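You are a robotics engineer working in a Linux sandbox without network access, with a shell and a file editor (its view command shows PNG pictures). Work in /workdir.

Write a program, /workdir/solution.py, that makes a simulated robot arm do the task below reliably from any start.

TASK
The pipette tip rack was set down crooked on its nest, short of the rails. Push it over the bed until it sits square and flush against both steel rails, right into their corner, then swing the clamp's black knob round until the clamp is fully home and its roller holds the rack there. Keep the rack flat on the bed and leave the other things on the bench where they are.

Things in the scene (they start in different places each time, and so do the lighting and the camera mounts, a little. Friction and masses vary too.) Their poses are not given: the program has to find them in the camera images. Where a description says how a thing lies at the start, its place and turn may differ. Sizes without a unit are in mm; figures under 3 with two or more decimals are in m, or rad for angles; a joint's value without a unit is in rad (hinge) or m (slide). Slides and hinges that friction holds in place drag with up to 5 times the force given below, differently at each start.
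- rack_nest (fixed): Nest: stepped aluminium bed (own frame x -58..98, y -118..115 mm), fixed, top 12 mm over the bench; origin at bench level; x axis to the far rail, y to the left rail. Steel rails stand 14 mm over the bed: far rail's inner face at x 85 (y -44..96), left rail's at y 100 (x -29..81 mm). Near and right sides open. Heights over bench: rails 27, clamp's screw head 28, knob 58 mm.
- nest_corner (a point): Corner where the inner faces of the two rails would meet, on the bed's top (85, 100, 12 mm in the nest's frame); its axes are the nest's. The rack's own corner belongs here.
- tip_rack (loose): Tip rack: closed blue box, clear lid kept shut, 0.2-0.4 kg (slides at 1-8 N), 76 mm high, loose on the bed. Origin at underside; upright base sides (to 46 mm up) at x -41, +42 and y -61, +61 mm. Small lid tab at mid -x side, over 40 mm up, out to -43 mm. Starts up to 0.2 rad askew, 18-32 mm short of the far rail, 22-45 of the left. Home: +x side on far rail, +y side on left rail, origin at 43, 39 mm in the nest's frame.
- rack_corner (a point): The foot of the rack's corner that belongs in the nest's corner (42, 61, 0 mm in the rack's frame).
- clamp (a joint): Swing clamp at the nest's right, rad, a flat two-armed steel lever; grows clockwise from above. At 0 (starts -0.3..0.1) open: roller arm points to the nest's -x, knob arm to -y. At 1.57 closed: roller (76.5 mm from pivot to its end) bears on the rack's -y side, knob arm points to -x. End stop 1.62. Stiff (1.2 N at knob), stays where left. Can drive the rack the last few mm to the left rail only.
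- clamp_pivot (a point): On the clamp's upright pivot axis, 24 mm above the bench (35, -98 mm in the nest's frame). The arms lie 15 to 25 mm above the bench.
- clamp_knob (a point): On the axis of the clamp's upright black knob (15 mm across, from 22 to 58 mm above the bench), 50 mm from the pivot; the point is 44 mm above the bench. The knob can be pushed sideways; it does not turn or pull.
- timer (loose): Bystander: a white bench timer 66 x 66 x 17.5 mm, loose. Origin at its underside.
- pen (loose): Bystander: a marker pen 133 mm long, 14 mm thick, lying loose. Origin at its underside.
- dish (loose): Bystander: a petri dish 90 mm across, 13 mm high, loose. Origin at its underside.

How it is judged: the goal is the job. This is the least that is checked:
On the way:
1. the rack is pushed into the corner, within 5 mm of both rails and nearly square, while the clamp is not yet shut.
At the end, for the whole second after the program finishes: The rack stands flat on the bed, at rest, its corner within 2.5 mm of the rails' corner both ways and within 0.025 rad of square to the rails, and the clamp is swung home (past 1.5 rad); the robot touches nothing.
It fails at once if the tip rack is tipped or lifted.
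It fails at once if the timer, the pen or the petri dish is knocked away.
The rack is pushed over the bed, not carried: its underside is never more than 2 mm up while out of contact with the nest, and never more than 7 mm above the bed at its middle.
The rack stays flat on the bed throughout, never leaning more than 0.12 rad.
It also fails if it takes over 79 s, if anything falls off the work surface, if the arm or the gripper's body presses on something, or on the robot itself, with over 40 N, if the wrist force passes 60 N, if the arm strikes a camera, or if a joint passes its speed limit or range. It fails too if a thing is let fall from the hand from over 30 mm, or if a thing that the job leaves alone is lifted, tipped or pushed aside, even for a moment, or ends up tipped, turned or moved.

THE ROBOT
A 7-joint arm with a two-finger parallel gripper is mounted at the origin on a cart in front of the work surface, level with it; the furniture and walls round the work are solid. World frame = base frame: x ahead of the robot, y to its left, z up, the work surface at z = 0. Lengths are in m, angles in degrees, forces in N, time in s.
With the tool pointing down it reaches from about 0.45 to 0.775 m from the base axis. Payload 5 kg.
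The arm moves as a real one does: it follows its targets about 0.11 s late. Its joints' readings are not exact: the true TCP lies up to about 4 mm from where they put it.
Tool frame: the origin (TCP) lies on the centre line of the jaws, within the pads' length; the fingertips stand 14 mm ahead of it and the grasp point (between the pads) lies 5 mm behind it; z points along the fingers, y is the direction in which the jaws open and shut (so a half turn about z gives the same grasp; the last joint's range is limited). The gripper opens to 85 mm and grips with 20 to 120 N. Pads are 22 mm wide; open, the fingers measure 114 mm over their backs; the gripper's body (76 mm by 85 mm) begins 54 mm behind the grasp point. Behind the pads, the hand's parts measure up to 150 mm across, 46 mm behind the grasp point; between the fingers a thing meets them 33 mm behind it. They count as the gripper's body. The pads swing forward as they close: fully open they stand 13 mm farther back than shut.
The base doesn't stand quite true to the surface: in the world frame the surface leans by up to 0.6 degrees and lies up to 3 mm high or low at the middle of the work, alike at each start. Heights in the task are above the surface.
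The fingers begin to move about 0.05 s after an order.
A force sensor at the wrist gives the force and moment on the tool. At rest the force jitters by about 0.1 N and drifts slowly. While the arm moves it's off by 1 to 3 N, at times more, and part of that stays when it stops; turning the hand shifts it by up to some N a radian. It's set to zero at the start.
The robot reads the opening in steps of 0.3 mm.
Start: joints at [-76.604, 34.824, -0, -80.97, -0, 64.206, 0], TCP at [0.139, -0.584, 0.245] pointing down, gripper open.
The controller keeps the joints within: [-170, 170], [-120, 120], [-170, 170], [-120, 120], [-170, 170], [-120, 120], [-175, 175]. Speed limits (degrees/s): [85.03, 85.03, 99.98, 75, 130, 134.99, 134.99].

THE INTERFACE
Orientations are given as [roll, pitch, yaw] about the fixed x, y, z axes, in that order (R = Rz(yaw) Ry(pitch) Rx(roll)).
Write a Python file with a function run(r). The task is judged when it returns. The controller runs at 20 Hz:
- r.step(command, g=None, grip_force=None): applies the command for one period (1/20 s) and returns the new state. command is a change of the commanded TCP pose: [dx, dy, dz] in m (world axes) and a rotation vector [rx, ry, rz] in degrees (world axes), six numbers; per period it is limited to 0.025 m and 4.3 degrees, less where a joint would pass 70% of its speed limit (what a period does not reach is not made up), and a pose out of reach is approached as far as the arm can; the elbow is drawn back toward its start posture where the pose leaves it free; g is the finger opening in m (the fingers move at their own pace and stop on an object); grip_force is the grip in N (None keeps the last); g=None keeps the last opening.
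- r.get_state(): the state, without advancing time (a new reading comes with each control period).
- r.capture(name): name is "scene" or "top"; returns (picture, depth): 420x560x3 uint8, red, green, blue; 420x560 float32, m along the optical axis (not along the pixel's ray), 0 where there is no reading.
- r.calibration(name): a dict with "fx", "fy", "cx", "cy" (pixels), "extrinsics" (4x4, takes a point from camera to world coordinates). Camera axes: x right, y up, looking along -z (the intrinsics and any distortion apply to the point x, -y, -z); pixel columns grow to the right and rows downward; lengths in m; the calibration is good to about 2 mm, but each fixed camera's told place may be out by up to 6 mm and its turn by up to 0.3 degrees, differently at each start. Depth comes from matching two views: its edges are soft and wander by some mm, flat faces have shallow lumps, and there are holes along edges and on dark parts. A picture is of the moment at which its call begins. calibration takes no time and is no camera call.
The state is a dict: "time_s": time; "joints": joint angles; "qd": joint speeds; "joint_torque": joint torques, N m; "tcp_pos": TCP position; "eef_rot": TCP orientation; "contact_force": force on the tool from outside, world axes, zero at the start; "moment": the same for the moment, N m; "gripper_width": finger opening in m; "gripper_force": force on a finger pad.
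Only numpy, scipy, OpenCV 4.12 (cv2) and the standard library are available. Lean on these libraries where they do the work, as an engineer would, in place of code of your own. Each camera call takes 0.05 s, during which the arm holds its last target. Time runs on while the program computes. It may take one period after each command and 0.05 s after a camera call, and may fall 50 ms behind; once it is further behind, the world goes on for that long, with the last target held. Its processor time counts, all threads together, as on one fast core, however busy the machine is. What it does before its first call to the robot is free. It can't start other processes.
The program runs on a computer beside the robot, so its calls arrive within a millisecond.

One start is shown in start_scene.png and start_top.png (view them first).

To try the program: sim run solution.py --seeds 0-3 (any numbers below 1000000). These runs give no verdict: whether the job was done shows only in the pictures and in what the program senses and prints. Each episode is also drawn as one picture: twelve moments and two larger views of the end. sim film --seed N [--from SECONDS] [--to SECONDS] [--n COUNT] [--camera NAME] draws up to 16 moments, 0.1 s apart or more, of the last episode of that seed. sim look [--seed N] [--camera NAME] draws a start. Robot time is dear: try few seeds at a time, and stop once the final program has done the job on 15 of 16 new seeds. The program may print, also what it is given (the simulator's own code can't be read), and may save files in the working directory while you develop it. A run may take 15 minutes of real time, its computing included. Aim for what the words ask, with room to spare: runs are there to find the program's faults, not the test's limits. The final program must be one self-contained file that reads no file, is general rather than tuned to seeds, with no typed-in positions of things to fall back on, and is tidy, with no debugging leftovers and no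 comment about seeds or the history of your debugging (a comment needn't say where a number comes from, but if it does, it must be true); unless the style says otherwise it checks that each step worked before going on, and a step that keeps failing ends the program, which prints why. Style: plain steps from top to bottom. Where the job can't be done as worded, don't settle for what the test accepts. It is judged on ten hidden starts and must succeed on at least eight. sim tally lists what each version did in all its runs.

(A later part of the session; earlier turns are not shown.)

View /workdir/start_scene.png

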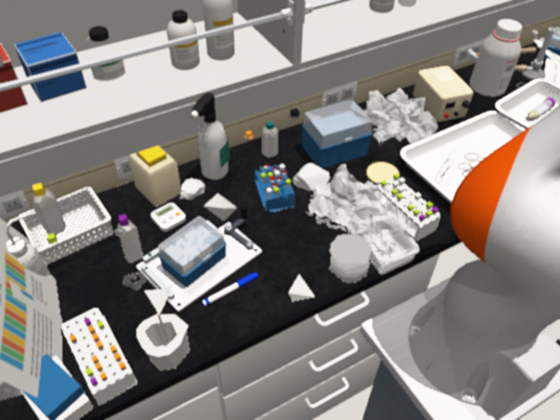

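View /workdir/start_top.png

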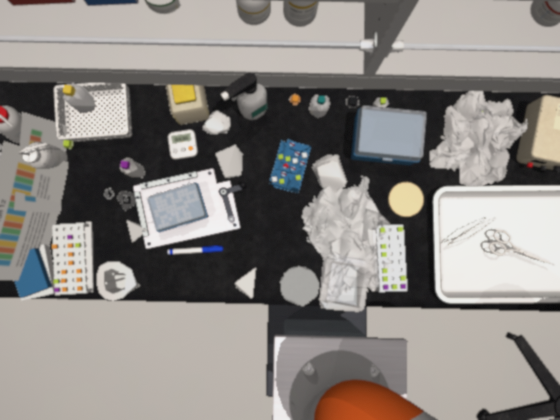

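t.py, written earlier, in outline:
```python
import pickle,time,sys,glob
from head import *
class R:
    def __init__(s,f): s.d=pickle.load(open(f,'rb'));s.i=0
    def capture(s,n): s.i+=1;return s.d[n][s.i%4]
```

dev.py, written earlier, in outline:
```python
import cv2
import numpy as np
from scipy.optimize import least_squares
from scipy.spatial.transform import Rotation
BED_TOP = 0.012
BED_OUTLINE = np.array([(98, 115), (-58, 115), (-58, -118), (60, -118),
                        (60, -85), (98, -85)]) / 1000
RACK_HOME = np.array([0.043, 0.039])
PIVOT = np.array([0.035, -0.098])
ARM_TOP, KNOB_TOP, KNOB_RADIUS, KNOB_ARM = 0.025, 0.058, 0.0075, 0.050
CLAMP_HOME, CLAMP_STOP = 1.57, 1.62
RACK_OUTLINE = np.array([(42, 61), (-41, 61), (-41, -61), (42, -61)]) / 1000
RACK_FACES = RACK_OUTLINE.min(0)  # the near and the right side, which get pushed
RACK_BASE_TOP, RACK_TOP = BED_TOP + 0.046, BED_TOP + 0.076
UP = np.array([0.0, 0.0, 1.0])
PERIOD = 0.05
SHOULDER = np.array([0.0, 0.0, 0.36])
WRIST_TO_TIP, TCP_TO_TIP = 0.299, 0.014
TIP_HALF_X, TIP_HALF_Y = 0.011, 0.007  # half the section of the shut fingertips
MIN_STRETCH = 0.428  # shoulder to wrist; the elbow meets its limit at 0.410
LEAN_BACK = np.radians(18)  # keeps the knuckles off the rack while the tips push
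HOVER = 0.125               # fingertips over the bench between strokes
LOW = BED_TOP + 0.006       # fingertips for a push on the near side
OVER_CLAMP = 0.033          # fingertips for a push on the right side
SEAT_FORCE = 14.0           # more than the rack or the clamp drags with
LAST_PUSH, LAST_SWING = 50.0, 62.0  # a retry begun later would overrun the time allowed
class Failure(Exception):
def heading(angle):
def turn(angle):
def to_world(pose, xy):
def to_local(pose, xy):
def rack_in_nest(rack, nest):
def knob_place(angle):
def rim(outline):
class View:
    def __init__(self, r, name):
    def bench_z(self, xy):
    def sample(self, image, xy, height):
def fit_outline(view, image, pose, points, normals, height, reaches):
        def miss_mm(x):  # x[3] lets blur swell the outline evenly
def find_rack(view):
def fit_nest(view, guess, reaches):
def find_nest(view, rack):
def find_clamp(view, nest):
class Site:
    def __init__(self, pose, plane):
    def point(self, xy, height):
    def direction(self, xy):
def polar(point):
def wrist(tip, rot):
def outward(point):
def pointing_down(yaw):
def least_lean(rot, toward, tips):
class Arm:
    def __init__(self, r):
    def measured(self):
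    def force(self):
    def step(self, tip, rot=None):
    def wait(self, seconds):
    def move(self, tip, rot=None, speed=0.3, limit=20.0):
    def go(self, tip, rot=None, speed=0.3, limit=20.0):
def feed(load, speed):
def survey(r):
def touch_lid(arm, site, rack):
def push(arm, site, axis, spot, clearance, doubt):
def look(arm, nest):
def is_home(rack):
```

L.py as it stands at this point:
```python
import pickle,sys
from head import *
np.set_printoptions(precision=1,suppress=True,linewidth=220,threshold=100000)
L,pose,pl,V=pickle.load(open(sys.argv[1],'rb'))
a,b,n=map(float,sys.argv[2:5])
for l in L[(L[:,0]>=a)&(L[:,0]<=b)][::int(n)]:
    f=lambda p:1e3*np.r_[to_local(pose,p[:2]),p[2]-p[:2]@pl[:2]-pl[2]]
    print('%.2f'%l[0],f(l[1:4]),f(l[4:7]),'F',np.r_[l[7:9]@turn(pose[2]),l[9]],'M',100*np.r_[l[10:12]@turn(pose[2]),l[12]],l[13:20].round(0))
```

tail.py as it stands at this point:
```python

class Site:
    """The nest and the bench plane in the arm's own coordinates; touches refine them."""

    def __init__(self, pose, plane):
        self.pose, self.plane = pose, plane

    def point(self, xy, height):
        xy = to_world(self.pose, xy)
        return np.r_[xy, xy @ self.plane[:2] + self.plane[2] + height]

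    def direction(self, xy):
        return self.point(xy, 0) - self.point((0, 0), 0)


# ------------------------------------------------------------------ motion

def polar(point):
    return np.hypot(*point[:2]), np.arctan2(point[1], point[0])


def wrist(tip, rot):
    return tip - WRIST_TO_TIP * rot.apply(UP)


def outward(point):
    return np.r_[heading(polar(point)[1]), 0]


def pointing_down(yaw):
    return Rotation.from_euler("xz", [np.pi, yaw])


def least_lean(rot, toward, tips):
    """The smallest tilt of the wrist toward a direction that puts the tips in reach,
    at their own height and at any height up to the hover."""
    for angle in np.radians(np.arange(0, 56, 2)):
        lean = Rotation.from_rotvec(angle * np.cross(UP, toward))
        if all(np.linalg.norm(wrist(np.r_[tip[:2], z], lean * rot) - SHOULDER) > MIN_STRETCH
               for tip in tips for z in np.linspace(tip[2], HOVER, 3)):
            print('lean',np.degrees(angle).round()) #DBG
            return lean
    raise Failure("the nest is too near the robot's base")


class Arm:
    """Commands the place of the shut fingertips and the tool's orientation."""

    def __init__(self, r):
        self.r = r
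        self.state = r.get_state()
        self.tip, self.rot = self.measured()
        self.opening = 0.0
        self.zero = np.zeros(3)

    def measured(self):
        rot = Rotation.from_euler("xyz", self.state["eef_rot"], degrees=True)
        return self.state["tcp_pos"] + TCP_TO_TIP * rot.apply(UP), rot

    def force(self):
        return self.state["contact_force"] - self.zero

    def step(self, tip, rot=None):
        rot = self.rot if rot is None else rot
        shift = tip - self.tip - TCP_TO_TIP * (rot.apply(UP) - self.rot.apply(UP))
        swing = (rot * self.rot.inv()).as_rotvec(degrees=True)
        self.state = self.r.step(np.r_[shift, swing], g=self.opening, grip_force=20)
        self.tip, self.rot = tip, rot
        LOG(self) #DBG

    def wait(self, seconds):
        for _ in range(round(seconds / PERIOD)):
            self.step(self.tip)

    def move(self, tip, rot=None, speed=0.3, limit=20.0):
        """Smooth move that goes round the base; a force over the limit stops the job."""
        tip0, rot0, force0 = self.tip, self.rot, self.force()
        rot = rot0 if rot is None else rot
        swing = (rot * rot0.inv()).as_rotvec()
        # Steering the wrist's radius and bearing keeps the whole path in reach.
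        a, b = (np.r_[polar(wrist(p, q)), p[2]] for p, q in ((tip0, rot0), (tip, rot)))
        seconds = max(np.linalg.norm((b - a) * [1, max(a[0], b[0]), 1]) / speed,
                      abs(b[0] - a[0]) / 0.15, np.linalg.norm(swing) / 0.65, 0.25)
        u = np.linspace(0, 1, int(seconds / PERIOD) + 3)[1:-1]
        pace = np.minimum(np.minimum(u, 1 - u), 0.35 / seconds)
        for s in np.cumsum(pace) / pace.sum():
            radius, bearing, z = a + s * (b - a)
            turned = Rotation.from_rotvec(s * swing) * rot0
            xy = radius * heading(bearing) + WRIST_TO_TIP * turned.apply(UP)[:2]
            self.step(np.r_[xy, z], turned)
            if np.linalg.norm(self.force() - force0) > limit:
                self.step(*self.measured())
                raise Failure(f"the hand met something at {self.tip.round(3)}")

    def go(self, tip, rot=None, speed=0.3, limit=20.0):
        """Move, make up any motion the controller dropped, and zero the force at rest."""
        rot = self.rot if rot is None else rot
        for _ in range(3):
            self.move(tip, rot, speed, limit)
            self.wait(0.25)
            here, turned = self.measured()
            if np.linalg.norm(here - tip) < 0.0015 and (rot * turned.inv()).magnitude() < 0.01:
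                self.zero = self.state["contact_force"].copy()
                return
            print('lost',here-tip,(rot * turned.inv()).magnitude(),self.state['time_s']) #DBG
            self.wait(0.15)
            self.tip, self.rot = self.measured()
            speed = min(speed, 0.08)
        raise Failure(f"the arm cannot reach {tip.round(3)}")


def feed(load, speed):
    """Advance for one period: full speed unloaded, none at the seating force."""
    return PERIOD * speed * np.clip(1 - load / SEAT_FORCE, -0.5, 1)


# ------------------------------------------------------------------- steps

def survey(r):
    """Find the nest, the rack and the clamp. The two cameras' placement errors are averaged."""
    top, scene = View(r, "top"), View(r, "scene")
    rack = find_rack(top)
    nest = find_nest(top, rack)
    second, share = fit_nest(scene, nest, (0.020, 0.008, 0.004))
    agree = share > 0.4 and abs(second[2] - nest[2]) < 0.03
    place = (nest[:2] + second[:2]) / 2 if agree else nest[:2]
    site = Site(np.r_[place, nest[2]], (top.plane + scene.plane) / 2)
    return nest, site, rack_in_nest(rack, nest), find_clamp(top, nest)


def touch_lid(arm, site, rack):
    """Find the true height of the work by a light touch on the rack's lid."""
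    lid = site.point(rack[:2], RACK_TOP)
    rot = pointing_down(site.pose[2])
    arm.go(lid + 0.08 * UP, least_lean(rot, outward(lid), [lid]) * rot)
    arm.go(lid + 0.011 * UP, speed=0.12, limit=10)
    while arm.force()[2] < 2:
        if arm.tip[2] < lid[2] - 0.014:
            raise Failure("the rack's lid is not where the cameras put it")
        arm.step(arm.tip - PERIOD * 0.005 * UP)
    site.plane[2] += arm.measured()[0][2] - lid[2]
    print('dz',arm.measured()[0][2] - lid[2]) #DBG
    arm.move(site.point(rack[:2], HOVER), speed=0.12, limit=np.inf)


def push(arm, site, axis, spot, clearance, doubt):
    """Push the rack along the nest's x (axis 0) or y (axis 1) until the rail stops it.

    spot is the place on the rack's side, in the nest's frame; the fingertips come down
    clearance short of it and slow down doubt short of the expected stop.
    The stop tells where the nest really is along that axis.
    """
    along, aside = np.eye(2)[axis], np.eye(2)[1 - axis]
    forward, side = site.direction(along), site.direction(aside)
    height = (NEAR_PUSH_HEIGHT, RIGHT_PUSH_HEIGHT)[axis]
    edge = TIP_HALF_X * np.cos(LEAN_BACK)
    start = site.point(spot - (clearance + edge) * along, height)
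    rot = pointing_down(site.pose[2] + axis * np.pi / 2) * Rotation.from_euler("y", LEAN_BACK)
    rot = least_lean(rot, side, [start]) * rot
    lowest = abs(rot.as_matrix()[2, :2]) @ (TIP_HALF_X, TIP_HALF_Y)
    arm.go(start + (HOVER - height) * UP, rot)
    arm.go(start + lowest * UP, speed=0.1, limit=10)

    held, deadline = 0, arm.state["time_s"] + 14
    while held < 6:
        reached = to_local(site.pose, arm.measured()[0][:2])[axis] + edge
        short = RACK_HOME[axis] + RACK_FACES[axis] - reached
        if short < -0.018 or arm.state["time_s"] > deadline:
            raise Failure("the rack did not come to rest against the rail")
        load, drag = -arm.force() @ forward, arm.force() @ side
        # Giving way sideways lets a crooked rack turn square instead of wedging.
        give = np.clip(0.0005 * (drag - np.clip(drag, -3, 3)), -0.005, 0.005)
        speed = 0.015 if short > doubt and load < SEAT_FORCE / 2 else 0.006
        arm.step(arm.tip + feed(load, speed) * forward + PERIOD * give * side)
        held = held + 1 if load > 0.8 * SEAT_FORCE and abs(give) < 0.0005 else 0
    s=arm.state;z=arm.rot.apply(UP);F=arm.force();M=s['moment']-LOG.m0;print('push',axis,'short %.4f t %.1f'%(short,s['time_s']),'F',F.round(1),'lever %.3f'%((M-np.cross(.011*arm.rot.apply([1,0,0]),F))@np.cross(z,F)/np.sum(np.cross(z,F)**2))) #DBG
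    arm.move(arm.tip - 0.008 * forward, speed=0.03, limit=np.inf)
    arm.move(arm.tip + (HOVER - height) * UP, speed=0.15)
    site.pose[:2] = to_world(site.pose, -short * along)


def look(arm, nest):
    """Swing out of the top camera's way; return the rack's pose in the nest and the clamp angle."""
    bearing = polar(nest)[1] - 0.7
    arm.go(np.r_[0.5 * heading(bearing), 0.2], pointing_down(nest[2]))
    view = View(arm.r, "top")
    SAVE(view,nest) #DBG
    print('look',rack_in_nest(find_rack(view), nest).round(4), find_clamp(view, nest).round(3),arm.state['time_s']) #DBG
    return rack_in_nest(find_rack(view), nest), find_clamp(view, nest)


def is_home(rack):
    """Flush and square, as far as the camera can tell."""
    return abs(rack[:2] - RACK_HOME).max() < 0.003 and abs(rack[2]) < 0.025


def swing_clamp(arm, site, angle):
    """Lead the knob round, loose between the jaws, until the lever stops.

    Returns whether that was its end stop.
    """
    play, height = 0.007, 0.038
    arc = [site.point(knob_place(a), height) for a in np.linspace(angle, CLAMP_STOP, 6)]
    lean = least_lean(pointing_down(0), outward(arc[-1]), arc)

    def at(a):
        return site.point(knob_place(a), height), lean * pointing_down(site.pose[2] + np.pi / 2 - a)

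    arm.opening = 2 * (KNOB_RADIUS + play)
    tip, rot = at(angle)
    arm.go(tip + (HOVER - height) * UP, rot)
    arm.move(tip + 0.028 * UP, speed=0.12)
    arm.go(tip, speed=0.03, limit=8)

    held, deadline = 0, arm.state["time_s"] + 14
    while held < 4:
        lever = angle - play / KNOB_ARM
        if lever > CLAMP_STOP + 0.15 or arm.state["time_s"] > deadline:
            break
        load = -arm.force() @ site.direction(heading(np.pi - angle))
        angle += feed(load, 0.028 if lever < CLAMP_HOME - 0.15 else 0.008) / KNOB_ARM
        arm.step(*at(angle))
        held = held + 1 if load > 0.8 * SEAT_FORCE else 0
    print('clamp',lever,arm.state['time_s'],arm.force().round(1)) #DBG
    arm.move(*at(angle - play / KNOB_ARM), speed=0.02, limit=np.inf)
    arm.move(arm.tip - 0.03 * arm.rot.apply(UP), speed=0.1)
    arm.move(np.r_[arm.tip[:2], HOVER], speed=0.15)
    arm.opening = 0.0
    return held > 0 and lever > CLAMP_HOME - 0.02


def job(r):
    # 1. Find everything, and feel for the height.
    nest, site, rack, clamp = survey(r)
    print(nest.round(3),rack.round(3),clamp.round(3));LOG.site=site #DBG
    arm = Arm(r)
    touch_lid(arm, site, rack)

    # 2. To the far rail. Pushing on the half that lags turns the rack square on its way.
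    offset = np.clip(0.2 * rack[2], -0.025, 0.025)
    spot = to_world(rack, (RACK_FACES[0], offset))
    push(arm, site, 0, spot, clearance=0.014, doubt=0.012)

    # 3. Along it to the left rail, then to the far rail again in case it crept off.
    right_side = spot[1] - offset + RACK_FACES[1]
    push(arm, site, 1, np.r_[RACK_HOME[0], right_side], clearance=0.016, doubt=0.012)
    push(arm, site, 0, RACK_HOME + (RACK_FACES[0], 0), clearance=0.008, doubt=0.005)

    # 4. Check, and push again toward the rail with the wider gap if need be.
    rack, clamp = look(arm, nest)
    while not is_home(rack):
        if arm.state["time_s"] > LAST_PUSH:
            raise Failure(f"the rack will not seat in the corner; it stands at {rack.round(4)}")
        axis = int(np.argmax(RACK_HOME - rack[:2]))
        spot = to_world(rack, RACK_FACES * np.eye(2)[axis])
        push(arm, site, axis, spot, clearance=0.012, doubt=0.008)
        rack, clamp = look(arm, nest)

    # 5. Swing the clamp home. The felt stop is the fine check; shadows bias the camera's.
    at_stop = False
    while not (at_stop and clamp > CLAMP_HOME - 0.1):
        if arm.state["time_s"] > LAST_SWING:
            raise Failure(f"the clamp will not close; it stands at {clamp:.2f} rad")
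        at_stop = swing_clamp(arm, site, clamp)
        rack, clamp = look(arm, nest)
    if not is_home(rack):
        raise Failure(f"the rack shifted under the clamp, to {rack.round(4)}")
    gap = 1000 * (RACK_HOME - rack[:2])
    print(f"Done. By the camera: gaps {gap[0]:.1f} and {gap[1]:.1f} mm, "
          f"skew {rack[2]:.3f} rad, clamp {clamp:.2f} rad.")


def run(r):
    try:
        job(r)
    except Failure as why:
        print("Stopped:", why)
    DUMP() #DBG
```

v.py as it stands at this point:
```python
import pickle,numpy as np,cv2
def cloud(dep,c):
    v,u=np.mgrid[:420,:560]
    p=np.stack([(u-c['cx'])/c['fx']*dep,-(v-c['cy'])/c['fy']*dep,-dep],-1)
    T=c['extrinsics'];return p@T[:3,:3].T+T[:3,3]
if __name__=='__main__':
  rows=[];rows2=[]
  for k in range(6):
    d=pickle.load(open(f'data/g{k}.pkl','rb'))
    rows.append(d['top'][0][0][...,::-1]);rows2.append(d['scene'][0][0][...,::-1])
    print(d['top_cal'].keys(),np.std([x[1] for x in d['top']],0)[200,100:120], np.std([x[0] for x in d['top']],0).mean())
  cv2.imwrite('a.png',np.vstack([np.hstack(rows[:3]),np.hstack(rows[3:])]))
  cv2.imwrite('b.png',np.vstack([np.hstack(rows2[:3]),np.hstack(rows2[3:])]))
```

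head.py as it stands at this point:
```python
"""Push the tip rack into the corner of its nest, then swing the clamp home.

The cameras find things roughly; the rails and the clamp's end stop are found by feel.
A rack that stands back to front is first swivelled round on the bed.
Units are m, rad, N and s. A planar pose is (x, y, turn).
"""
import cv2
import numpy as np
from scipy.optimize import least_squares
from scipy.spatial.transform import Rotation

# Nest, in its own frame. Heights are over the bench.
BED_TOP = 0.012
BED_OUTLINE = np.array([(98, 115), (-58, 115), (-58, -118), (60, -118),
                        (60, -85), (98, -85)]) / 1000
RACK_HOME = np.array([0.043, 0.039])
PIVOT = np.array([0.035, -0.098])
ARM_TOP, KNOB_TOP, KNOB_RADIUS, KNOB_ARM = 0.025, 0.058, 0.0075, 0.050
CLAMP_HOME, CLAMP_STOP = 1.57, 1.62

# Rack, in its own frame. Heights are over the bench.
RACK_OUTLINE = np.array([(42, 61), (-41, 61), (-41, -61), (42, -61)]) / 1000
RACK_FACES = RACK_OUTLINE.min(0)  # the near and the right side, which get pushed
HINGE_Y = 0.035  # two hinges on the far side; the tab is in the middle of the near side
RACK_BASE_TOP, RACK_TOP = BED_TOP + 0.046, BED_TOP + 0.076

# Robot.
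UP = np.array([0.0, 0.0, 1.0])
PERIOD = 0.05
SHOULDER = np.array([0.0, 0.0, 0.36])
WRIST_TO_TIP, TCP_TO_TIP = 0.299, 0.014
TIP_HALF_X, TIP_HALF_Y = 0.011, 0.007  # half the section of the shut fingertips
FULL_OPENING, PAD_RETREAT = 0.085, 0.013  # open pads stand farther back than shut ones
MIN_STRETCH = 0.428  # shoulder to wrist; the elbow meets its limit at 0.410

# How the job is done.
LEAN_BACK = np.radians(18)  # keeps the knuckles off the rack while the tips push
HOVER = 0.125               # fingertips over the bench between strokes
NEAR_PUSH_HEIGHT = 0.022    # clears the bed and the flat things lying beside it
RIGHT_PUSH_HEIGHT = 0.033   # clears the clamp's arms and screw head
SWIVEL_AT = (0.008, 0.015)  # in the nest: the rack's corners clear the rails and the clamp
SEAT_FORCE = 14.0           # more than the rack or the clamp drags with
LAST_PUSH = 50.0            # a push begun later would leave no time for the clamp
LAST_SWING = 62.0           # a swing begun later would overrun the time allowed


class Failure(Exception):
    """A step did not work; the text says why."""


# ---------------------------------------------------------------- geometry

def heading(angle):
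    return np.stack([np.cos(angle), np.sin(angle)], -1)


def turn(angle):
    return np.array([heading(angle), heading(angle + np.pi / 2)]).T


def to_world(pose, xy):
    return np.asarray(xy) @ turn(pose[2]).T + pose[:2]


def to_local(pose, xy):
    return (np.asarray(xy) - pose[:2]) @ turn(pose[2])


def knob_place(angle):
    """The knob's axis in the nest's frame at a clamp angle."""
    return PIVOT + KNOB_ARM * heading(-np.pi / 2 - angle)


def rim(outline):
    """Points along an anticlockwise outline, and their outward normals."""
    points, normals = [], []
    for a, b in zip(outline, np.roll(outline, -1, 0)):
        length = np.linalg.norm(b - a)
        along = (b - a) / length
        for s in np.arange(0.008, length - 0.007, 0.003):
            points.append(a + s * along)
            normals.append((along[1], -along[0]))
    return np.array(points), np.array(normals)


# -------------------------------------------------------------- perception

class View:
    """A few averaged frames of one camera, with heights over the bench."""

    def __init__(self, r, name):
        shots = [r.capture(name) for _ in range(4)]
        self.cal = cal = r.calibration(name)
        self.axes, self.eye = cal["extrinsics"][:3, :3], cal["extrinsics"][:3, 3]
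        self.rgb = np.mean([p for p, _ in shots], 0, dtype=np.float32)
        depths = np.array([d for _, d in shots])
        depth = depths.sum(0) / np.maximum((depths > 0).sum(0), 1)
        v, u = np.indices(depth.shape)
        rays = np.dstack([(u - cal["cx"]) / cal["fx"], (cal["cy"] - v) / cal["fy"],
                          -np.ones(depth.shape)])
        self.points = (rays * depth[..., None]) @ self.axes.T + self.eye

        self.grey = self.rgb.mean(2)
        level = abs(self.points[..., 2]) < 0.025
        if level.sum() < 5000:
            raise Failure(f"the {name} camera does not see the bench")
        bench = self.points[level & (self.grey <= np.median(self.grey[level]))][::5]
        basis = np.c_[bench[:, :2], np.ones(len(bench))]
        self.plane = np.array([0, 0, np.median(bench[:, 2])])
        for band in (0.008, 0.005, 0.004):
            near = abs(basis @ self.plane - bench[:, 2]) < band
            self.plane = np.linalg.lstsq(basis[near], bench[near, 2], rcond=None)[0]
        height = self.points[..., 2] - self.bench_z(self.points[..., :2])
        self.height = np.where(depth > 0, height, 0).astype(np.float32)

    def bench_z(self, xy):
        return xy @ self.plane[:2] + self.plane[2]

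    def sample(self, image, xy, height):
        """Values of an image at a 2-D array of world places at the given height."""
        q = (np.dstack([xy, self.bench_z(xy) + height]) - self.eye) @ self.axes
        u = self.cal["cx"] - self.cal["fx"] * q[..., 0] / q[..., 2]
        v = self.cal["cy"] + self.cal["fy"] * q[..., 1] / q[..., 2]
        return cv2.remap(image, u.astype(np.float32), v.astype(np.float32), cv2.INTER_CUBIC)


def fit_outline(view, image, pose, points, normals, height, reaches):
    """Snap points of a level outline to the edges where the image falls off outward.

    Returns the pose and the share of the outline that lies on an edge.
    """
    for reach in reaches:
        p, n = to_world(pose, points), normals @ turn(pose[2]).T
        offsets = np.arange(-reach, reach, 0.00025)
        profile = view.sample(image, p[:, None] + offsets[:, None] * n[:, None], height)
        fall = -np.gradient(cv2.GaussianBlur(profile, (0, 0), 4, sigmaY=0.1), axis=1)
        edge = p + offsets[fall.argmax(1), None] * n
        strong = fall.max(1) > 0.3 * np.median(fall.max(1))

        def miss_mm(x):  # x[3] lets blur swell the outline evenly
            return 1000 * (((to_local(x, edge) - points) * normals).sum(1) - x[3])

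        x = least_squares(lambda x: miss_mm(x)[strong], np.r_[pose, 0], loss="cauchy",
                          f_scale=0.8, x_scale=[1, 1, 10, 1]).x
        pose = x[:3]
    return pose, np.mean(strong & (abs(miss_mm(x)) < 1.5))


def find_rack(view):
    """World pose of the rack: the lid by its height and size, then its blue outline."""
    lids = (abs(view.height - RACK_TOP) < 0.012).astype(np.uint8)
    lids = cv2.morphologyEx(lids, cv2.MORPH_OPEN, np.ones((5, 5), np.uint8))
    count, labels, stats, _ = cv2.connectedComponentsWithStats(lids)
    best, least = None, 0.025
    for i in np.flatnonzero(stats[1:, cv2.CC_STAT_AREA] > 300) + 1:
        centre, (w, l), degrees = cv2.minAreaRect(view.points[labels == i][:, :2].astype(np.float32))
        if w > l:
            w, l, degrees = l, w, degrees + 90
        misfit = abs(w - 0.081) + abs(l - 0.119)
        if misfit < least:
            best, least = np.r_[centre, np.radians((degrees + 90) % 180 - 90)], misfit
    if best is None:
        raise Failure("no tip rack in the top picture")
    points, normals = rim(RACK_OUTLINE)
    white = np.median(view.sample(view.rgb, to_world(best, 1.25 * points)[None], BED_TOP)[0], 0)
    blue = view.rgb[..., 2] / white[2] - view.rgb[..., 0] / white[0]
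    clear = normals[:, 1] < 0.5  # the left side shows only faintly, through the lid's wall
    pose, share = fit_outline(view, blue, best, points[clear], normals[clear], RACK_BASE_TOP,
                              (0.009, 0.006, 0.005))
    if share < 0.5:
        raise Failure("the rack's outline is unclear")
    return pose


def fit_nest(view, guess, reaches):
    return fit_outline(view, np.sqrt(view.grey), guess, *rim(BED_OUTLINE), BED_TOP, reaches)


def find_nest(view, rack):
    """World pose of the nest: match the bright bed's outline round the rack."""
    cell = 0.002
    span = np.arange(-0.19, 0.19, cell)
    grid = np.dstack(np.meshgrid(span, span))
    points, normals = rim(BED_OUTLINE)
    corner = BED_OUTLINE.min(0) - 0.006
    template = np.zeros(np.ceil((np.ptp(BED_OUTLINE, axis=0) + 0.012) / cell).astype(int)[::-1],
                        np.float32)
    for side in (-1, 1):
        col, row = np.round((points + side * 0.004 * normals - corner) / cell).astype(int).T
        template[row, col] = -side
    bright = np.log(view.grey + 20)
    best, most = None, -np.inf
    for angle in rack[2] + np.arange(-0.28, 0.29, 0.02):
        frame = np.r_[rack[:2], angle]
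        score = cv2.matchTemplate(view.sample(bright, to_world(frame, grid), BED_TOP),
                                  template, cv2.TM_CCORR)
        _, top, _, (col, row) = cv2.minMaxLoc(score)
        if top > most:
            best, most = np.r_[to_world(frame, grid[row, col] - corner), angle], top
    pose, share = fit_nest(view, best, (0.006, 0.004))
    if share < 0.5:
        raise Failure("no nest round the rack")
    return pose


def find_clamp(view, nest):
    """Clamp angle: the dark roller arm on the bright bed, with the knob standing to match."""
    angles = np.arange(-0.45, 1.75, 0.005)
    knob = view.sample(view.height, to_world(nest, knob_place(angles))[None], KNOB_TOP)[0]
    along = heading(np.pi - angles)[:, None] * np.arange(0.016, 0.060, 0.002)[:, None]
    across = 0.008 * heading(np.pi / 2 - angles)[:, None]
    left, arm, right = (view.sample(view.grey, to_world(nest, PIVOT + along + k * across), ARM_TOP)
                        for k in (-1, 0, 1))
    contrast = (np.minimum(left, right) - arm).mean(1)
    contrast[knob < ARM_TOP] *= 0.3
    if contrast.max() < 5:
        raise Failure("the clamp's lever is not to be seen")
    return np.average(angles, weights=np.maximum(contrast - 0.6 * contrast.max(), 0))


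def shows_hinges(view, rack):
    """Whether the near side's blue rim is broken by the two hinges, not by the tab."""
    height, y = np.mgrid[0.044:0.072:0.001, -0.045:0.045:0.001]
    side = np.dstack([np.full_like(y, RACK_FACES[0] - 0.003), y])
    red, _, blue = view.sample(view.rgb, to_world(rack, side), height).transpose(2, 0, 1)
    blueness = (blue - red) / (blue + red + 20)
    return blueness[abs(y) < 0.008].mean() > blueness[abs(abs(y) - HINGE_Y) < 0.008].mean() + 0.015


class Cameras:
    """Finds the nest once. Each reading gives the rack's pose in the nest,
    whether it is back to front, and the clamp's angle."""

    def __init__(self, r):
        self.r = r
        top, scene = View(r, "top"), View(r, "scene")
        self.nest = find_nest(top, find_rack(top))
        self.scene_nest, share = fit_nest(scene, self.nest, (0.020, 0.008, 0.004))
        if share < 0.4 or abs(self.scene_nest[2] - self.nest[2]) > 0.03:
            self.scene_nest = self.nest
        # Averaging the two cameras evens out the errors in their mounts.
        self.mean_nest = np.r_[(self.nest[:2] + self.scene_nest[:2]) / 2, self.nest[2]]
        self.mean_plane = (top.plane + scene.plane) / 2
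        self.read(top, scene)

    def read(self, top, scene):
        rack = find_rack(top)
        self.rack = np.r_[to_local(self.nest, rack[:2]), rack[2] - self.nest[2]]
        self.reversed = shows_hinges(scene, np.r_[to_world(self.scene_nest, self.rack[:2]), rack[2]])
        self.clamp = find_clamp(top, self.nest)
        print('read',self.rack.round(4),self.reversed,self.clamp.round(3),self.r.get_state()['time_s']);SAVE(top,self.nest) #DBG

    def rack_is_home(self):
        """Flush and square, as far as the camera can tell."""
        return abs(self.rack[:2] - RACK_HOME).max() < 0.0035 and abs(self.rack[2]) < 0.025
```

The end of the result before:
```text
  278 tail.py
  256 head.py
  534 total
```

```bash
cd /workdir; cp tail.py tail_old.py; cat > tail.py <<'E'

# ------------------------------------------------------------------ motion

class Site:
    """The nest and the bench plane in the arm's own coordinates; touches refine them."""

    def __init__(self, pose, plane):
        self.pose, self.plane = pose.copy(), plane.copy()

    def point(self, xy, height):
        xy = to_world(self.pose, xy)
        return np.r_[xy, xy @ self.plane[:2] + self.plane[2] + height]

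    def direction(self, xy):
        return self.point(xy, 0) - self.point((0, 0), 0)

    def down(self, yaw):
        """The tool square to the bed, its x axis at this angle from the nest's."""
        slope = Rotation.from_rotvec([self.plane[1], -self.plane[0], 0])
        return slope * Rotation.from_euler("xz", [np.pi, self.pose[2] + yaw])


def polar(point):
    return np.hypot(*point[:2]), np.arctan2(point[1], point[0])


def outward(point):
    return np.r_[heading(polar(point)[1]), 0]


def wrist(tip, rot):
    return tip - WRIST_TO_TIP * rot.apply(UP)


def stretch(tip, rot):
    return np.linalg.norm(wrist(tip, rot) - SHOULDER)


def least_lean(rot, toward, tips):
    """The smallest tilt of the wrist toward a direction that puts the tips in reach,
    at their own height and on the way up to the hover."""
    for angle in np.radians(np.arange(0, 56, 2)):
        lean = Rotation.from_rotvec(angle * np.cross(UP, toward))
        if all(stretch(np.r_[tip[:2], z], lean * rot) > MIN_STRETCH
               for tip in tips for z in np.linspace(tip[2], HOVER, 3)):
            if angle: print('lean',np.degrees(angle).round()) #DBG
            return lean
    raise Failure("the nest is too near the robot's base")


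class Arm:
    """Commands the place of the shut fingertips and the tool's orientation."""

    def __init__(self, r):
        self.r = r
        self.state = r.get_state()
        self.tip, self.rot = self.measured()
        self.opening = 0.0
        self.zero = np.zeros(3)

    def measured(self):
        rot = Rotation.from_euler("xyz", self.state["eef_rot"], degrees=True)
        return self.state["tcp_pos"] + TCP_TO_TIP * rot.apply(UP), rot

    def force(self):
        return self.state["contact_force"] - self.zero

    def step(self, tip, rot=None):
        rot = self.rot if rot is None else rot
        shift = tip - self.tip - TCP_TO_TIP * (rot.apply(UP) - self.rot.apply(UP))
        swing = (rot * self.rot.inv()).as_rotvec(degrees=True)
        self.state = self.r.step(np.r_[shift, swing], g=self.opening, grip_force=20)
        self.tip, self.rot = tip, rot
        LOG(self) #DBG

    def wait(self, seconds):
        for _ in range(round(seconds / PERIOD)):
            self.step(self.tip)

    def move(self, tip, rot=None, speed=0.3, limit=20.0):
        """Smooth move that goes round the base; a force over the limit stops the job."""
        tip0, rot0, force0 = self.tip, self.rot, self.force()
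        rot = rot0 if rot is None else rot
        swing = (rot * rot0.inv()).as_rotvec()
        # Steering the wrist's radius and bearing keeps the whole path in reach.
        a, b = (np.r_[polar(wrist(p, q)), p[2]] for p, q in ((tip0, rot0), (tip, rot)))
        seconds = max(np.linalg.norm((b - a) * [1, max(a[0], b[0]), 1]) / speed,
                      abs(b[0] - a[0]) / 0.15, np.linalg.norm(swing) / 0.65, 0.25)
        u = np.linspace(0, 1, int(seconds / PERIOD) + 3)[1:-1]
        pace = np.minimum(np.minimum(u, 1 - u), 0.35 / seconds)
        for s in np.cumsum(pace) / pace.sum():
            radius, bearing, z = a + s * (b - a)
            turned = Rotation.from_rotvec(s * swing) * rot0
            xy = radius * heading(bearing) + WRIST_TO_TIP * turned.apply(UP)[:2]
            self.step(np.r_[xy, z], turned)
            if np.linalg.norm(self.force() - force0) > limit:
                self.step(*self.measured())
                raise Failure(f"the hand met something at {self.tip.round(3)}")

    def go(self, tip, rot=None, speed=0.3, limit=20.0):
        """Move, make up any motion the controller dropped, and zero the force at rest."""
        rot = self.rot if rot is None else rot
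        for _ in range(3):
            self.move(tip, rot, speed, limit)
            self.wait(0.25)
            here, turned = self.measured()
            if np.linalg.norm(here - tip) < 0.0007 and (rot * turned.inv()).magnitude() < 0.005:
                self.zero = self.state["contact_force"].copy()
                return
            print('lost',here-tip,(rot * turned.inv()).magnitude(),self.state['time_s']) #DBG
            self.wait(0.15)
            self.tip, self.rot = self.measured()
            speed = min(speed, 0.08)
        raise Failure(f"the arm cannot reach {tip.round(3)}")


def feed(load, speed):
    """Advance for one period: full speed unloaded, none at the seating force."""
    return PERIOD * speed * np.clip(1 - load / SEAT_FORCE, -0.5, 1)


def give_way(force, slack):
    """Motion for one period that relieves the part of a force beyond the slack."""
    return PERIOD * np.clip(0.0005 * (force - np.clip(force, -slack, slack)), -0.005, 0.005)


# ------------------------------------------------------------------- steps

def touch_lid(arm, site, rack):
    """Find the true height of the work by a light touch on the rack's lid."""
    lid = site.point(rack[:2], RACK_TOP)
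    arm.go(lid + 0.08 * UP, least_lean(site.down(0), outward(lid), [lid]) * site.down(0))
    arm.go(lid + 0.011 * UP, speed=0.12, limit=10)
    while arm.force()[2] < 2:
        if arm.tip[2] < lid[2] - 0.014:
            raise Failure("the rack's lid is not where the cameras put it")
        arm.step(arm.tip - PERIOD * 0.005 * UP)
    site.plane[2] += arm.measured()[0][2] - lid[2]
    arm.move(site.point(rack[:2], HOVER), speed=0.12, limit=np.inf)


def push(arm, site, axis, spot, clearance, doubt):
    """Push the rack along the nest's x (axis 0) or y (axis 1) until the rail stops it.

    spot is the place on the rack's side, in the nest's frame; the fingertips come down
    clearance short of it and slow down doubt short of the expected stop.
    The stop tells where the nest really is along that axis.
    """
    along, aside = np.eye(2)[axis], np.eye(2)[1 - axis]
    forward, side = site.direction(along), site.direction(aside)
    height = (NEAR_PUSH_HEIGHT, RIGHT_PUSH_HEIGHT)[axis]
    edge = TIP_HALF_X * np.cos(LEAN_BACK)
    start = site.point(spot - (clearance + edge) * along, height)
    rot = site.down(axis * np.pi / 2) * Rotation.from_euler("y", LEAN_BACK)
    rot = least_lean(rot, side, [start]) * rot
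    lowest = abs(rot.as_matrix()[2, :2]) @ (TIP_HALF_X, TIP_HALF_Y)
    arm.go(start + (HOVER - height) * UP, rot)
    arm.go(start + lowest * UP, speed=0.1, limit=10)

    held, deadline = 0, arm.state["time_s"] + 14
    while held < 6:
        reached = to_local(site.pose, arm.measured()[0][:2])[axis] + edge
        short = RACK_HOME[axis] + RACK_FACES[axis] - reached
        if short < -0.018 or arm.state["time_s"] > deadline:
            raise Failure("the rack did not come to rest against the rail")
        load, drag = -arm.force() @ forward, arm.force() @ side
        speed = 0.015 if short > doubt and load < SEAT_FORCE / 2 else 0.006
        # Giving way sideways lets a crooked rack turn square instead of wedging.
        arm.step(arm.tip + feed(load, speed) * forward + give_way(drag, 3) * side)
        held = held + 1 if load > 0.8 * SEAT_FORCE and abs(drag) < 4 else 0
    s=arm.state;z=arm.rot.apply(UP);F=arm.force();M=s['moment']-LOG.m0;print('push',axis,'short %.4f t %.1f'%(short,s['time_s']),'F',F.round(1),'lever %.3f'%((M-np.cross(.011*arm.rot.apply([1,0,0]),F))@np.cross(z,F)/np.sum(np.cross(z,F)**2))) #DBG
    arm.move(arm.tip - 0.008 * forward, speed=0.03, limit=np.inf)
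    arm.move(arm.tip + (HOVER - height) * UP, speed=0.15)
    site.pose[:2] = to_world(site.pose, -short * along)


def swivel_rack(arm, site):
    """Pinch the seated rack by the top of its lid and slide it through a half turn."""
    height = RACK_TOP - 0.011 - PAD_RETREAT
    lid, pivot = site.point(RACK_HOME, height), site.point(SWIVEL_AT, height)
    across = site.direction((1, 0))
    if stretch(pivot, site.down(0)) < MIN_STRETCH - 0.01:
        raise Failure("the rack is back to front and too near the robot's base to turn")

    # The jaws clear the lid by 2 mm a side; its sloping edge guides them in.
    arm.opening = FULL_OPENING
    arm.go(lid + 0.045 * UP, site.down(np.pi / 2))
    arm.go(lid + 0.014 * UP, speed=0.1, limit=8)
    while arm.tip[2] > lid[2]:
        if arm.force()[2] > 8:
            raise Failure("the jaws will not go over the rack's lid")
        arm.step(arm.tip - PERIOD * 0.012 * UP + give_way(arm.force() @ across, 1) * across)
    print('down',arm.force().round(1),arm.tip-lid) #DBG
    arm.opening = FULL_OPENING - 0.015
    arm.wait(0.5)
    print('grip',arm.state['gripper_width'],arm.force().round(1),arm.state['time_s']) #DBG
    if arm.state["gripper_width"] < FULL_OPENING - 0.01:
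        raise Failure("the jaws missed the rack's lid")

    arm.move(pivot, speed=0.05, limit=25)
    arm.move(pivot, site.down(0), limit=25)
    arm.move(pivot, site.down(-np.pi / 2), limit=25)
    arm.move(site.point(RACK_HOME - SET_DOWN_GAP, height), speed=0.05, limit=25)
    arm.opening = FULL_OPENING
    arm.wait(0.4)
    arm.move(np.r_[arm.tip[:2], HOVER], speed=0.1, limit=np.inf)
    arm.opening = 0.0


def swing_clamp(arm, site, angle):
    """Lead the knob round, loose between the jaws, until the lever stops.

    Returns whether that was its end stop.
    """
    play, height = 0.007, 0.038
    arc = [site.point(knob_place(a), height) for a in np.linspace(angle, CLAMP_STOP, 6)]
    lean = least_lean(site.down(0), outward(arc[-1]), arc)

    def at(a):
        return site.point(knob_place(a), height), lean * site.down(np.pi / 2 - a)

    arm.opening = 2 * (KNOB_RADIUS + play)
    tip, rot = at(angle)
    arm.go(tip + (HOVER - height) * UP, rot)
    arm.move(tip + 0.028 * UP, speed=0.12)
    arm.go(tip, speed=0.03, limit=8)

    held, deadline = 0, arm.state["time_s"] + 14
    while held < 4:
        lever = angle - play / KNOB_ARM
        if lever > CLAMP_STOP + 0.15 or arm.state["time_s"] > deadline:
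            break
        load = -arm.force() @ site.direction(heading(np.pi - angle))
        angle += feed(load, 0.028 if lever < CLAMP_HOME - 0.15 else 0.008) / KNOB_ARM
        arm.step(*at(angle))
        held = held + 1 if load > 0.8 * SEAT_FORCE else 0
    print('clamp',lever,arm.state['time_s'],arm.force().round(1)) #DBG
    arm.move(*at(angle - play / KNOB_ARM), speed=0.02, limit=np.inf)
    arm.move(arm.tip - 0.03 * arm.rot.apply(UP), speed=0.1)
    arm.move(np.r_[arm.tip[:2], HOVER], speed=0.15)
    arm.opening = 0.0
    return held > 0 and lever > CLAMP_HOME - 0.02


def look(arm, site, cameras):
    """Swing out of the cameras' way and take a new reading."""
    bearing = polar(site.pose)[1] - 0.7
    yaw = polar(arm.rot.apply([1, 0, 0]))[1] - site.pose[2]
    arm.go(np.r_[0.5 * heading(bearing), 0.2], site.down(yaw))
    cameras.read(View(arm.r, "top"), View(arm.r, "scene"))


def job(r):
    # 1. Find everything, and feel for the height.
    seen = Cameras(r)
    site = Site(seen.mean_nest, seen.mean_plane)
    LOG.site=site #DBG
    arm = Arm(r)
    touch_lid(arm, site, seen.rack)

    # 2. To the far rail. Pushing on the half that lags turns the rack square on its way.
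    offset = np.clip(0.2 * seen.rack[2], -0.025, 0.025)
    spot = to_world(seen.rack, (RACK_FACES[0], offset))
    push(arm, site, 0, spot, clearance=0.014, doubt=0.012)

    # 3. Along it to the left rail.
    right_side = spot[1] - offset + RACK_FACES[1]
    push(arm, site, 1, np.r_[RACK_HOME[0], right_side], clearance=0.016, doubt=0.012)

    # 4. Seat it again on the far rail; if it is back to front, turn it and seat it on both.
    near, right = RACK_HOME + np.diag(RACK_FACES)
    if seen.reversed:
        swivel_rack(arm, site)
        push(arm, site, 0, near - SET_DOWN_GAP, clearance=0.008, doubt=0.005)
        push(arm, site, 1, right - (0, SET_DOWN_GAP), clearance=0.008, doubt=0.005)
    else:
        push(arm, site, 0, near, clearance=0.008, doubt=0.005)

    # 5. Check, and push again toward the rail with the wider gap if need be.
    look(arm, site, seen)
    if seen.reversed:
        raise Failure("the rack stands back to front")
    while not seen.rack_is_home():
        if arm.state["time_s"] > LAST_PUSH:
            raise Failure(f"the rack will not seat in the corner; it is at {seen.rack.round(4)}")
        axis = int(np.argmax(RACK_HOME - seen.rack[:2]))
        spot = to_world(seen.rack, np.diag(RACK_FACES)[axis])
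        push(arm, site, axis, spot, clearance=0.012, doubt=0.008)
        look(arm, site, seen)

    # 6. Swing the clamp home. The felt stop is the fine check; shadows bias the camera's.
    at_stop = False
    while not (at_stop and seen.clamp > CLAMP_HOME - 0.1):
        if arm.state["time_s"] > LAST_SWING:
            raise Failure(f"no time is left to close the clamp; it is at {seen.clamp:.2f} rad")
        at_stop = swing_clamp(arm, site, seen.clamp)
        look(arm, site, seen)
    if not seen.rack_is_home():
        raise Failure(f"the rack shifted under the clamp, to {seen.rack.round(4)}")
    gap = 1000 * (RACK_HOME - seen.rack[:2])
    print(f"Done. By the camera: gaps {gap[0]:.1f} and {gap[1]:.1f} mm, "
          f"skew {seen.rack[2]:.3f} rad, clamp {seen.clamp:.2f} rad.")


def run(r):
    try:
        job(r)
    except Failure as why:
        print("Stopped:", why)
    DUMP() #DBG
E
sed -i 's/^SEAT_FORCE = /SET_DOWN_GAP = 0.004        # to each rail, where the swivelled rack is let go\nSEAT_FORCE = /' head.py
cat head.py tail.py dbg.py > dev.py
cat > t7.py <<'E'
from t import R
import dev
for k in range(40):
    r=R(f'data/g{k}.pkl');r.get_state=lambda:{'time_s':k};dev.Cameras(r)
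E
python3 t7.py | awk '/True/{printf "%s ",$NF}'; echo; rm data/log*; sim run dev.py --seeds 18,142
```

```text
15 18 24 25 26 27 28 29 30 31 32 
seed 18: ran (65.27 s, 0.22 s of it while the program computed)
  peaks (forces smoothed over 0.04 s; joint_speed as a share of its limit): {'wrist_N': 24.17, 'joint_speed': 0.69}
  printed:
    read [ 0.021  -0.0078 -0.0663] True -0.133 0.5
    push 0 short -0.0031 t 14.6 F [-14.4  -1.6  10.1] lever 0.214
    push 1 short 0.0031 t 24.8 F [ -1.  -14.4   8.2] lever 0.213
    lost [ 6.47329320e-05 -2.96519234e-03  6.22459278e-04] 0.012549476864883741 26.6
    down [-0.  -0.2 -0.2] [ 0.      0.     -0.0004]
    grip 0.08208199999999999 [-6.1 -4.5 20.1] 29.6
    push 0 short -0.0001 t 42.8 F [-14.4  -1.1   8.9] lever 0.215
    push 1 short -0.0000 t 49.2 F [ -0.4 -14.5   7.1] lever 0.212
    lost [-0.00271067  0.02657314 -0.00597642] 7.948694448525879e-05 51.3
    read [0.0417 0.0368 0.0021] False -0.133 52.5083
    clamp 1.6155532256684562 61.1083 [  3.6 -14.9   0.4]
    read [0.0417 0.0368 0.0014] False 1.608 63.9083
    Done. By the camera: gaps 1.3 and 2.2 mm, skew 0.001 rad, clamp 1.61 rad.
    joints [ -77.   26.  -21. -117.  -24.   11.  -93.] [ 60.  49.  37. -81.  22.  64. 118.]
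    /workdir/data/log_421_347.pkl
seed 142: ran (65.41 s, 0.21 s of it while the program computed)
  peaks (forces smoothed over 0.04 s; joint_speed as a share of its limit): {'wrist_N': 26.03, 'joint_speed': 0.7}
  printed:
    read [ 0.0016  0.0155 -0.0539] True 0.064 0.55
    lean 28.0
    lost [ 0.00401701  0.00207819 -0.00053135] 0.04215677185257712 8.95
    push 0 short -0.0016 t 16.6 F [-14.6  -2.2   7.7] lever 0.216
    push 1 short 0.0039 t 25.1 F [  2.3 -14.3   6.3] lever 0.209
    lost [ 0.0024548  -0.00716735  0.00162212] 0.030575324849550393 26.95
    down [-0.2  0.3 -0.1] [ 0.00000000e+00 -5.55111512e-17 -4.00000000e-04]
    grip 0.08208199999999999 [-8.4 -5.4 23. ] 29.95
    lean 10.0
    push 0 short 0.0002 t 43.1 F [-14.2  -2.9   9.2] lever 0.213
    push 1 short 0.0000 t 49.6 F [  2.5 -14.3   5.4] lever 0.211
    lost [-0.00524626  0.02937076 -0.00695365] 0.00013444690427351792 51.65
    read [0.0423 0.0384 0.0034] False 0.064 52.85
    lost [ 0.00019371 -0.00118801  0.0004581 ] 0.00017262326201823025 53.85
    clamp 1.6147352008770772 61.35 [  8.3 -13.4  -1.1]
    read [0.0423 0.0384 0.0034] False 1.6 64.05
    Done. By the camera: gaps 0.7 and 0.6 mm, skew 0.003 rad, clamp 1.60 rad.
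    joints [ -77.   26.  -22. -117.  -39.   16. -110.] [ 77.  49.  39. -81.  24.  64. 101.]
    /workdir/data/log_391_300.pkl
seed 18 drawn, picture: /workdir/pics/film_54_18.png
seed 142 drawn, picture: /workdir/pics/film_54_142.png
2 run
```

```bash
cd /workdir; python3 L.py data/log_391_300.pkl 29.2 38.5 4 | cut -c1-150; sim film --seed 142 --from 27.5 --to 39 --n 12
```

View /workdir/pics/film_54_142.png

```text
29.20 [43.2 39.  66.6] [43.1 39.1 67.7] F [ 0.1  0.1 -0.1] M [ 6.2 -3.3 -5.8] [ 39.  43.   2. -96.  -1.  42. -69.]
29.40 [43.2 39.  64.2] [43.2 39.1 65.4] F [ 0.2  0.4 -0.2] M [ 5.8 -3.8 -5.7] [ 39.  43.   1. -96.  -1.  42. -69.]
29.60 [43.2 39.  63.6] [42.8 39.1 64. ] F [-9.4 -2.  22.7] M [-37.6 208.   -1.9] [ 39.  43.   1. -96.  -1.  42. -70.]
29.80 [43.2 39.  63.6] [42.8 39.1 64. ] F [-9.7 -2.1 22.9] M [-39.1 213.9  -1.1] [ 39.  43.   1. -96.  -1.  42. -70.]
30.00 [42.8 38.7 63.6] [42.9 39.1 64. ] F [-9.4 -1.8 22.8] M [-35.  208.8  -1.8] [ 39.  43.   1. -96.  -1.  42. -70.]
30.20 [37.2 34.8 63.7] [41.1 37.5 64.1] F [ 2.9  2.5 12.8] M [ 51.2 -18.4 -11. ] [ 39.  43.   1. -96.  -1.  41. -70.]
30.40 [25.8 26.8 63.8] [32.2 31.3 64.2] F [ 2.6  2.2 10.5] M [ 40.9 -15.3 -10.4] [ 39.  42.   1. -98.  -1.  40. -70.]
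30.60 [14.3 19.  63.9] [19.9 22.8 64.1] F [1.5 0.6 6.7] M [28.7 -9.6 -8.8] [  38.   41.    1. -101.   -1.   39.  -71.]
30.80 [ 8.6 15.3 64. ] [11.  16.8 64.1] F [0.8 0.7 3.9] M [21.  -6.2 -8. ] [  38.   40.    1. -103.   -0.   38.  -71.]
31.00 [ 8.2 15.  64. ] [ 8.4 15.2 64.1] F [ 0.5 -0.2  4.8] M [ 0.8 10.7 -0.2] [  38.   39.    1. -103.   -0.   38.  -71.]
31.20 [ 8.2 15.  64. ] [ 8.4 15.1 64.2] F [ 0.3 -0.4  6.4] M [ 2.9 17.8  1.4] [  39.   39.   -0. -103.    1.   38.  -67.]
31.40 [ 8.2 15.  64. ] [ 8.3 15.1 64.1] F [-0.6 -0.9  7.1] M [ 7.7 16.3  1.5] [  40.   39.   -2. -103.    3.   38.  -61.]
31.60 [ 8.2 15.  64. ] [ 8.4 15.2 64.2] F [-0.3 -0.1  8. ] M [11.5 15.1  1.3] [  42.   40.   -4. -103.    5.   38.  -54.]
31.80 [ 8.2 15.  64. ] [ 8.4 15.2 64.2] F [-0.1  0.5  8.6] M [15.4 15.   1.9] [  43.   40.   -6. -103.    7.   38.  -47.]
32.00 [ 8.2 15.  64. ] [ 8.4 15.1 64.2] F [-0.8  0.5  9.4] M [18.1 18.6  2.9] [  44.   40.   -7. -103.    8.   38.  -40.]
32.20 [ 8.2 15.  64. ] [ 8.4 15.2 64.2] F [-1.4 -0.  10.5] M [23.6 24.1  3.5] [  46.   40.   -9. -103.   10.   38.  -33.]
32.40 [ 8.2 15.  64. ] [ 8.4 15.2 64.3] F [-1.3  0.2 10.7] M [32.4 31.3  3.8] [  47.   40.  -10. -103.   11.   38.  -26.]
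32.60 [ 8.2 15.  64. ] [ 8.4 15.2 64.3] F [-1.9  0.5 12. ] M [42.8 36.5  6.2] [  48.   40.  -12. -103.   13.   38.  -19.]
32.80 [ 8.2 15.  64. ] [ 8.4 15.2 64.3] F [-2.3  0.8 12.8] M [52.7 36.3  7.6] [  49.   40.  -13. -103.   14.   39.  -11.]
33.00 [ 8.2 15.  64. ] [ 8.4 15.2 64.3] F [-2.5  1.  13.2] M [62.  30.7  8.6] [  49.   40.  -14. -103.   15.   39.   -4.]
33.20 [ 8.2 15.  64. ] [ 8.5 15.2 64.3] F [-2.2  1.6 13.4] M [68.2 24.4  8.2] [  50.   40.  -15. -103.   16.   39.    3.]
33.40 [ 8.2 15.  64. ] [ 8.5 15.3 64.3] F [-2.1  1.7 13.7] M [69.8 20.6  9.7] [  50.   40.  -15. -103.   16.   39.    6.]
33.60 [ 8.2 15.  64. ] [ 8.5 15.3 64.3] F [-2.1  2.1 13.8] M [72.2 19.1 10.8] [  50.   40.  -15. -103.   16.   39.    9.]
33.80 [ 8.2 15.  64. ] [ 8.5 15.3 64.4] F [-2.5  2.6 14.8] M [75.7  8.9 10.3] [  50.   40.  -15. -103.   17.   39.   16.]
34.00 [ 8.2 15.  64. ] [ 8.6 15.3 64.4] F [-1.6  1.9 15.3] M [80.2 -1.3 11.4] [  51.   41.  -16. -103.   18.   39.   23.]
34.20 [ 8.2 15.  64. ] [ 8.6 15.3 64.4] F [-2.5  3.  16.5] M [ 81.6 -12.8  12.4] [  52.   41.  -17. -103.   19.   39.   31.]
34.40 [ 8.2 15.  64. ] [ 8.6 15.3 64.4] F [-2.   3.1 16.3] M [ 81.1 -25.4  13.6] [  53.   41.  -18. -103.   19.   39.   39.]
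34.60 [ 8.2 15.  64. ] [ 8.7 15.4 64.5] F [-2.1  3.9 17. ] M [ 78.3 -36.   14.3] [  53.   41.  -19. -103.   20.   39.   46.]
34.80 [ 8.2 15.  64. ] [ 8.7 15.3 64.5] F [-1.4  3.9 17.7] M [ 73.5 -47.6  15.1] [  54.   41.  -20. -103.   21.   40.   54.]
35.00 [ 8.2 15.  64. ] [ 8.8 15.4 64.5] F [-1.2  3.9 17.2] M [ 67.4 -59.3  14.5] [  54.   41.  -21. -103.   22.   40.   62.]
35.20 [ 8.2 15.  64. ] [ 8.8 15.4 64.5] F [-0.9  3.9 17.2] M [ 59.4 -67.3  16.5] [  55.   41.  -21. -103.   23.   40.   70.]
35.40 [ 8.2 15.  64. ] [ 8.9 15.4 64.5] F [ 0.4  4.4 18.4] M [ 50.1 -76.2  17. ] [  55.   42.  -22. -103.   23.   40.   78.]
35.60 [ 8.2 15.  64. ] [ 8.9 15.4 64.5] F [ 0.5  4.2 18.5] M [ 39.9 -83.   17.4] [  56.   42.  -22. -103.   24.   40.   85.]
35.80 [ 8.7 15.3 64. ] [ 8.9 15.4 64.5] F [ 0.6  4.3 18.2] M [ 31.3 -79.9  16.6] [  55.   42.  -22. -103.   23.   40.   90.]
36.00 [15.6 19.6 64. ] [11.9 17.1 64.5] F [-4.5 -1.3 24.2] M [-66.   27.8  -5. ] [  54.   42.  -21. -103.   22.   40.   91.]
36.20 [29.  28.3 64. ] [22.7 24.  64.5] F [-4.5 -0.7 24.4] M [-67.1  22.6  -6.2] [  53.   42.  -19. -100.   21.   41.   93.]
36.40 [37.7 34.1 64. ] [34.7 31.7 64.6] F [-3.4 -0.6 25.2] M [-67.8  17.8  -6.1] [ 53.  44. -18. -98.  19.  42.  95.]
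36.60 [39.2 35.  64. ] [39.1 34.9 64.2] F [ 0.6  2.5 -0.6] M [ 0.1 -0.7 -0.1] [ 52.  44. -17. -97.  18.  42.  96.]
36.80 [39.2 35.  64. ] [39.2 35.1 64. ] F [ 0.6  2.3 -0.1] M [-0.6 -1.7 -0. ] [ 51.  44. -16. -97.  17.  42.  97.]
37.00 [39.2 35.  68.2] [39.1 35.1 64.6] F [ 0.4  2.2 -1.3] M [-0.3 -1.6 -0.4] [ 50.  44. -15. -97.  16.  42.  98.]
37.20 [39.2 35.  93.7] [39.1 35.1 79.2] F [ 0.5  2.2 -2. ] M [-0.2 -1.7  0.1] [ 50.  42. -14. -97.  14.  44.  99.]
37.40 [ 39.2  35.  119.1] [ 39.3  35.1 108.8] F [0.7 3.  1. ] M [-0.  -2.6  0.4] [ 50.  39. -14. -96.  12.  47. 100.]
37.60 [ 38.1  34.7 123.3] [ 39.2  35.1 122.6] F [1.  2.1 0.5] M [-0.5 -3.4  0.1] [ 49.  37. -13. -96.  11.  48. 101.]
37.80 [ 31.9  32.7 123.4] [ 35.4  33.9 123.4] F [0.7 1.8 0.7] M [ 0.9 -3.5 -0.2] [ 49.  37. -12. -97.   9.  48. 100.]
38.00 [ 23.1  29.7 123.5] [ 27.4  31.2 123.5] F [0.7 2.6 0.2] M [ 5.1 -0.7 -0.6] [ 49.  36. -11. -98.   6.  47.  96.]
38.20 [ 15.5  26.9 123.7] [ 19.1  28.2 123.6] F [-0.1  2.1 -0.5] M [ 7.8  0.4 -0.6] [  50.   35.  -10. -100.    2.   45.   92.]
38.40 [  9.   24.6 123.8] [ 12.   25.7 123.7] F [-0.6  1.4  0.8] M [10.6  2.7 -1.2] [  50.   34.   -9. -102.   -2.   44.   88.]
picture: /workdir/pics/part_0_142.png
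```

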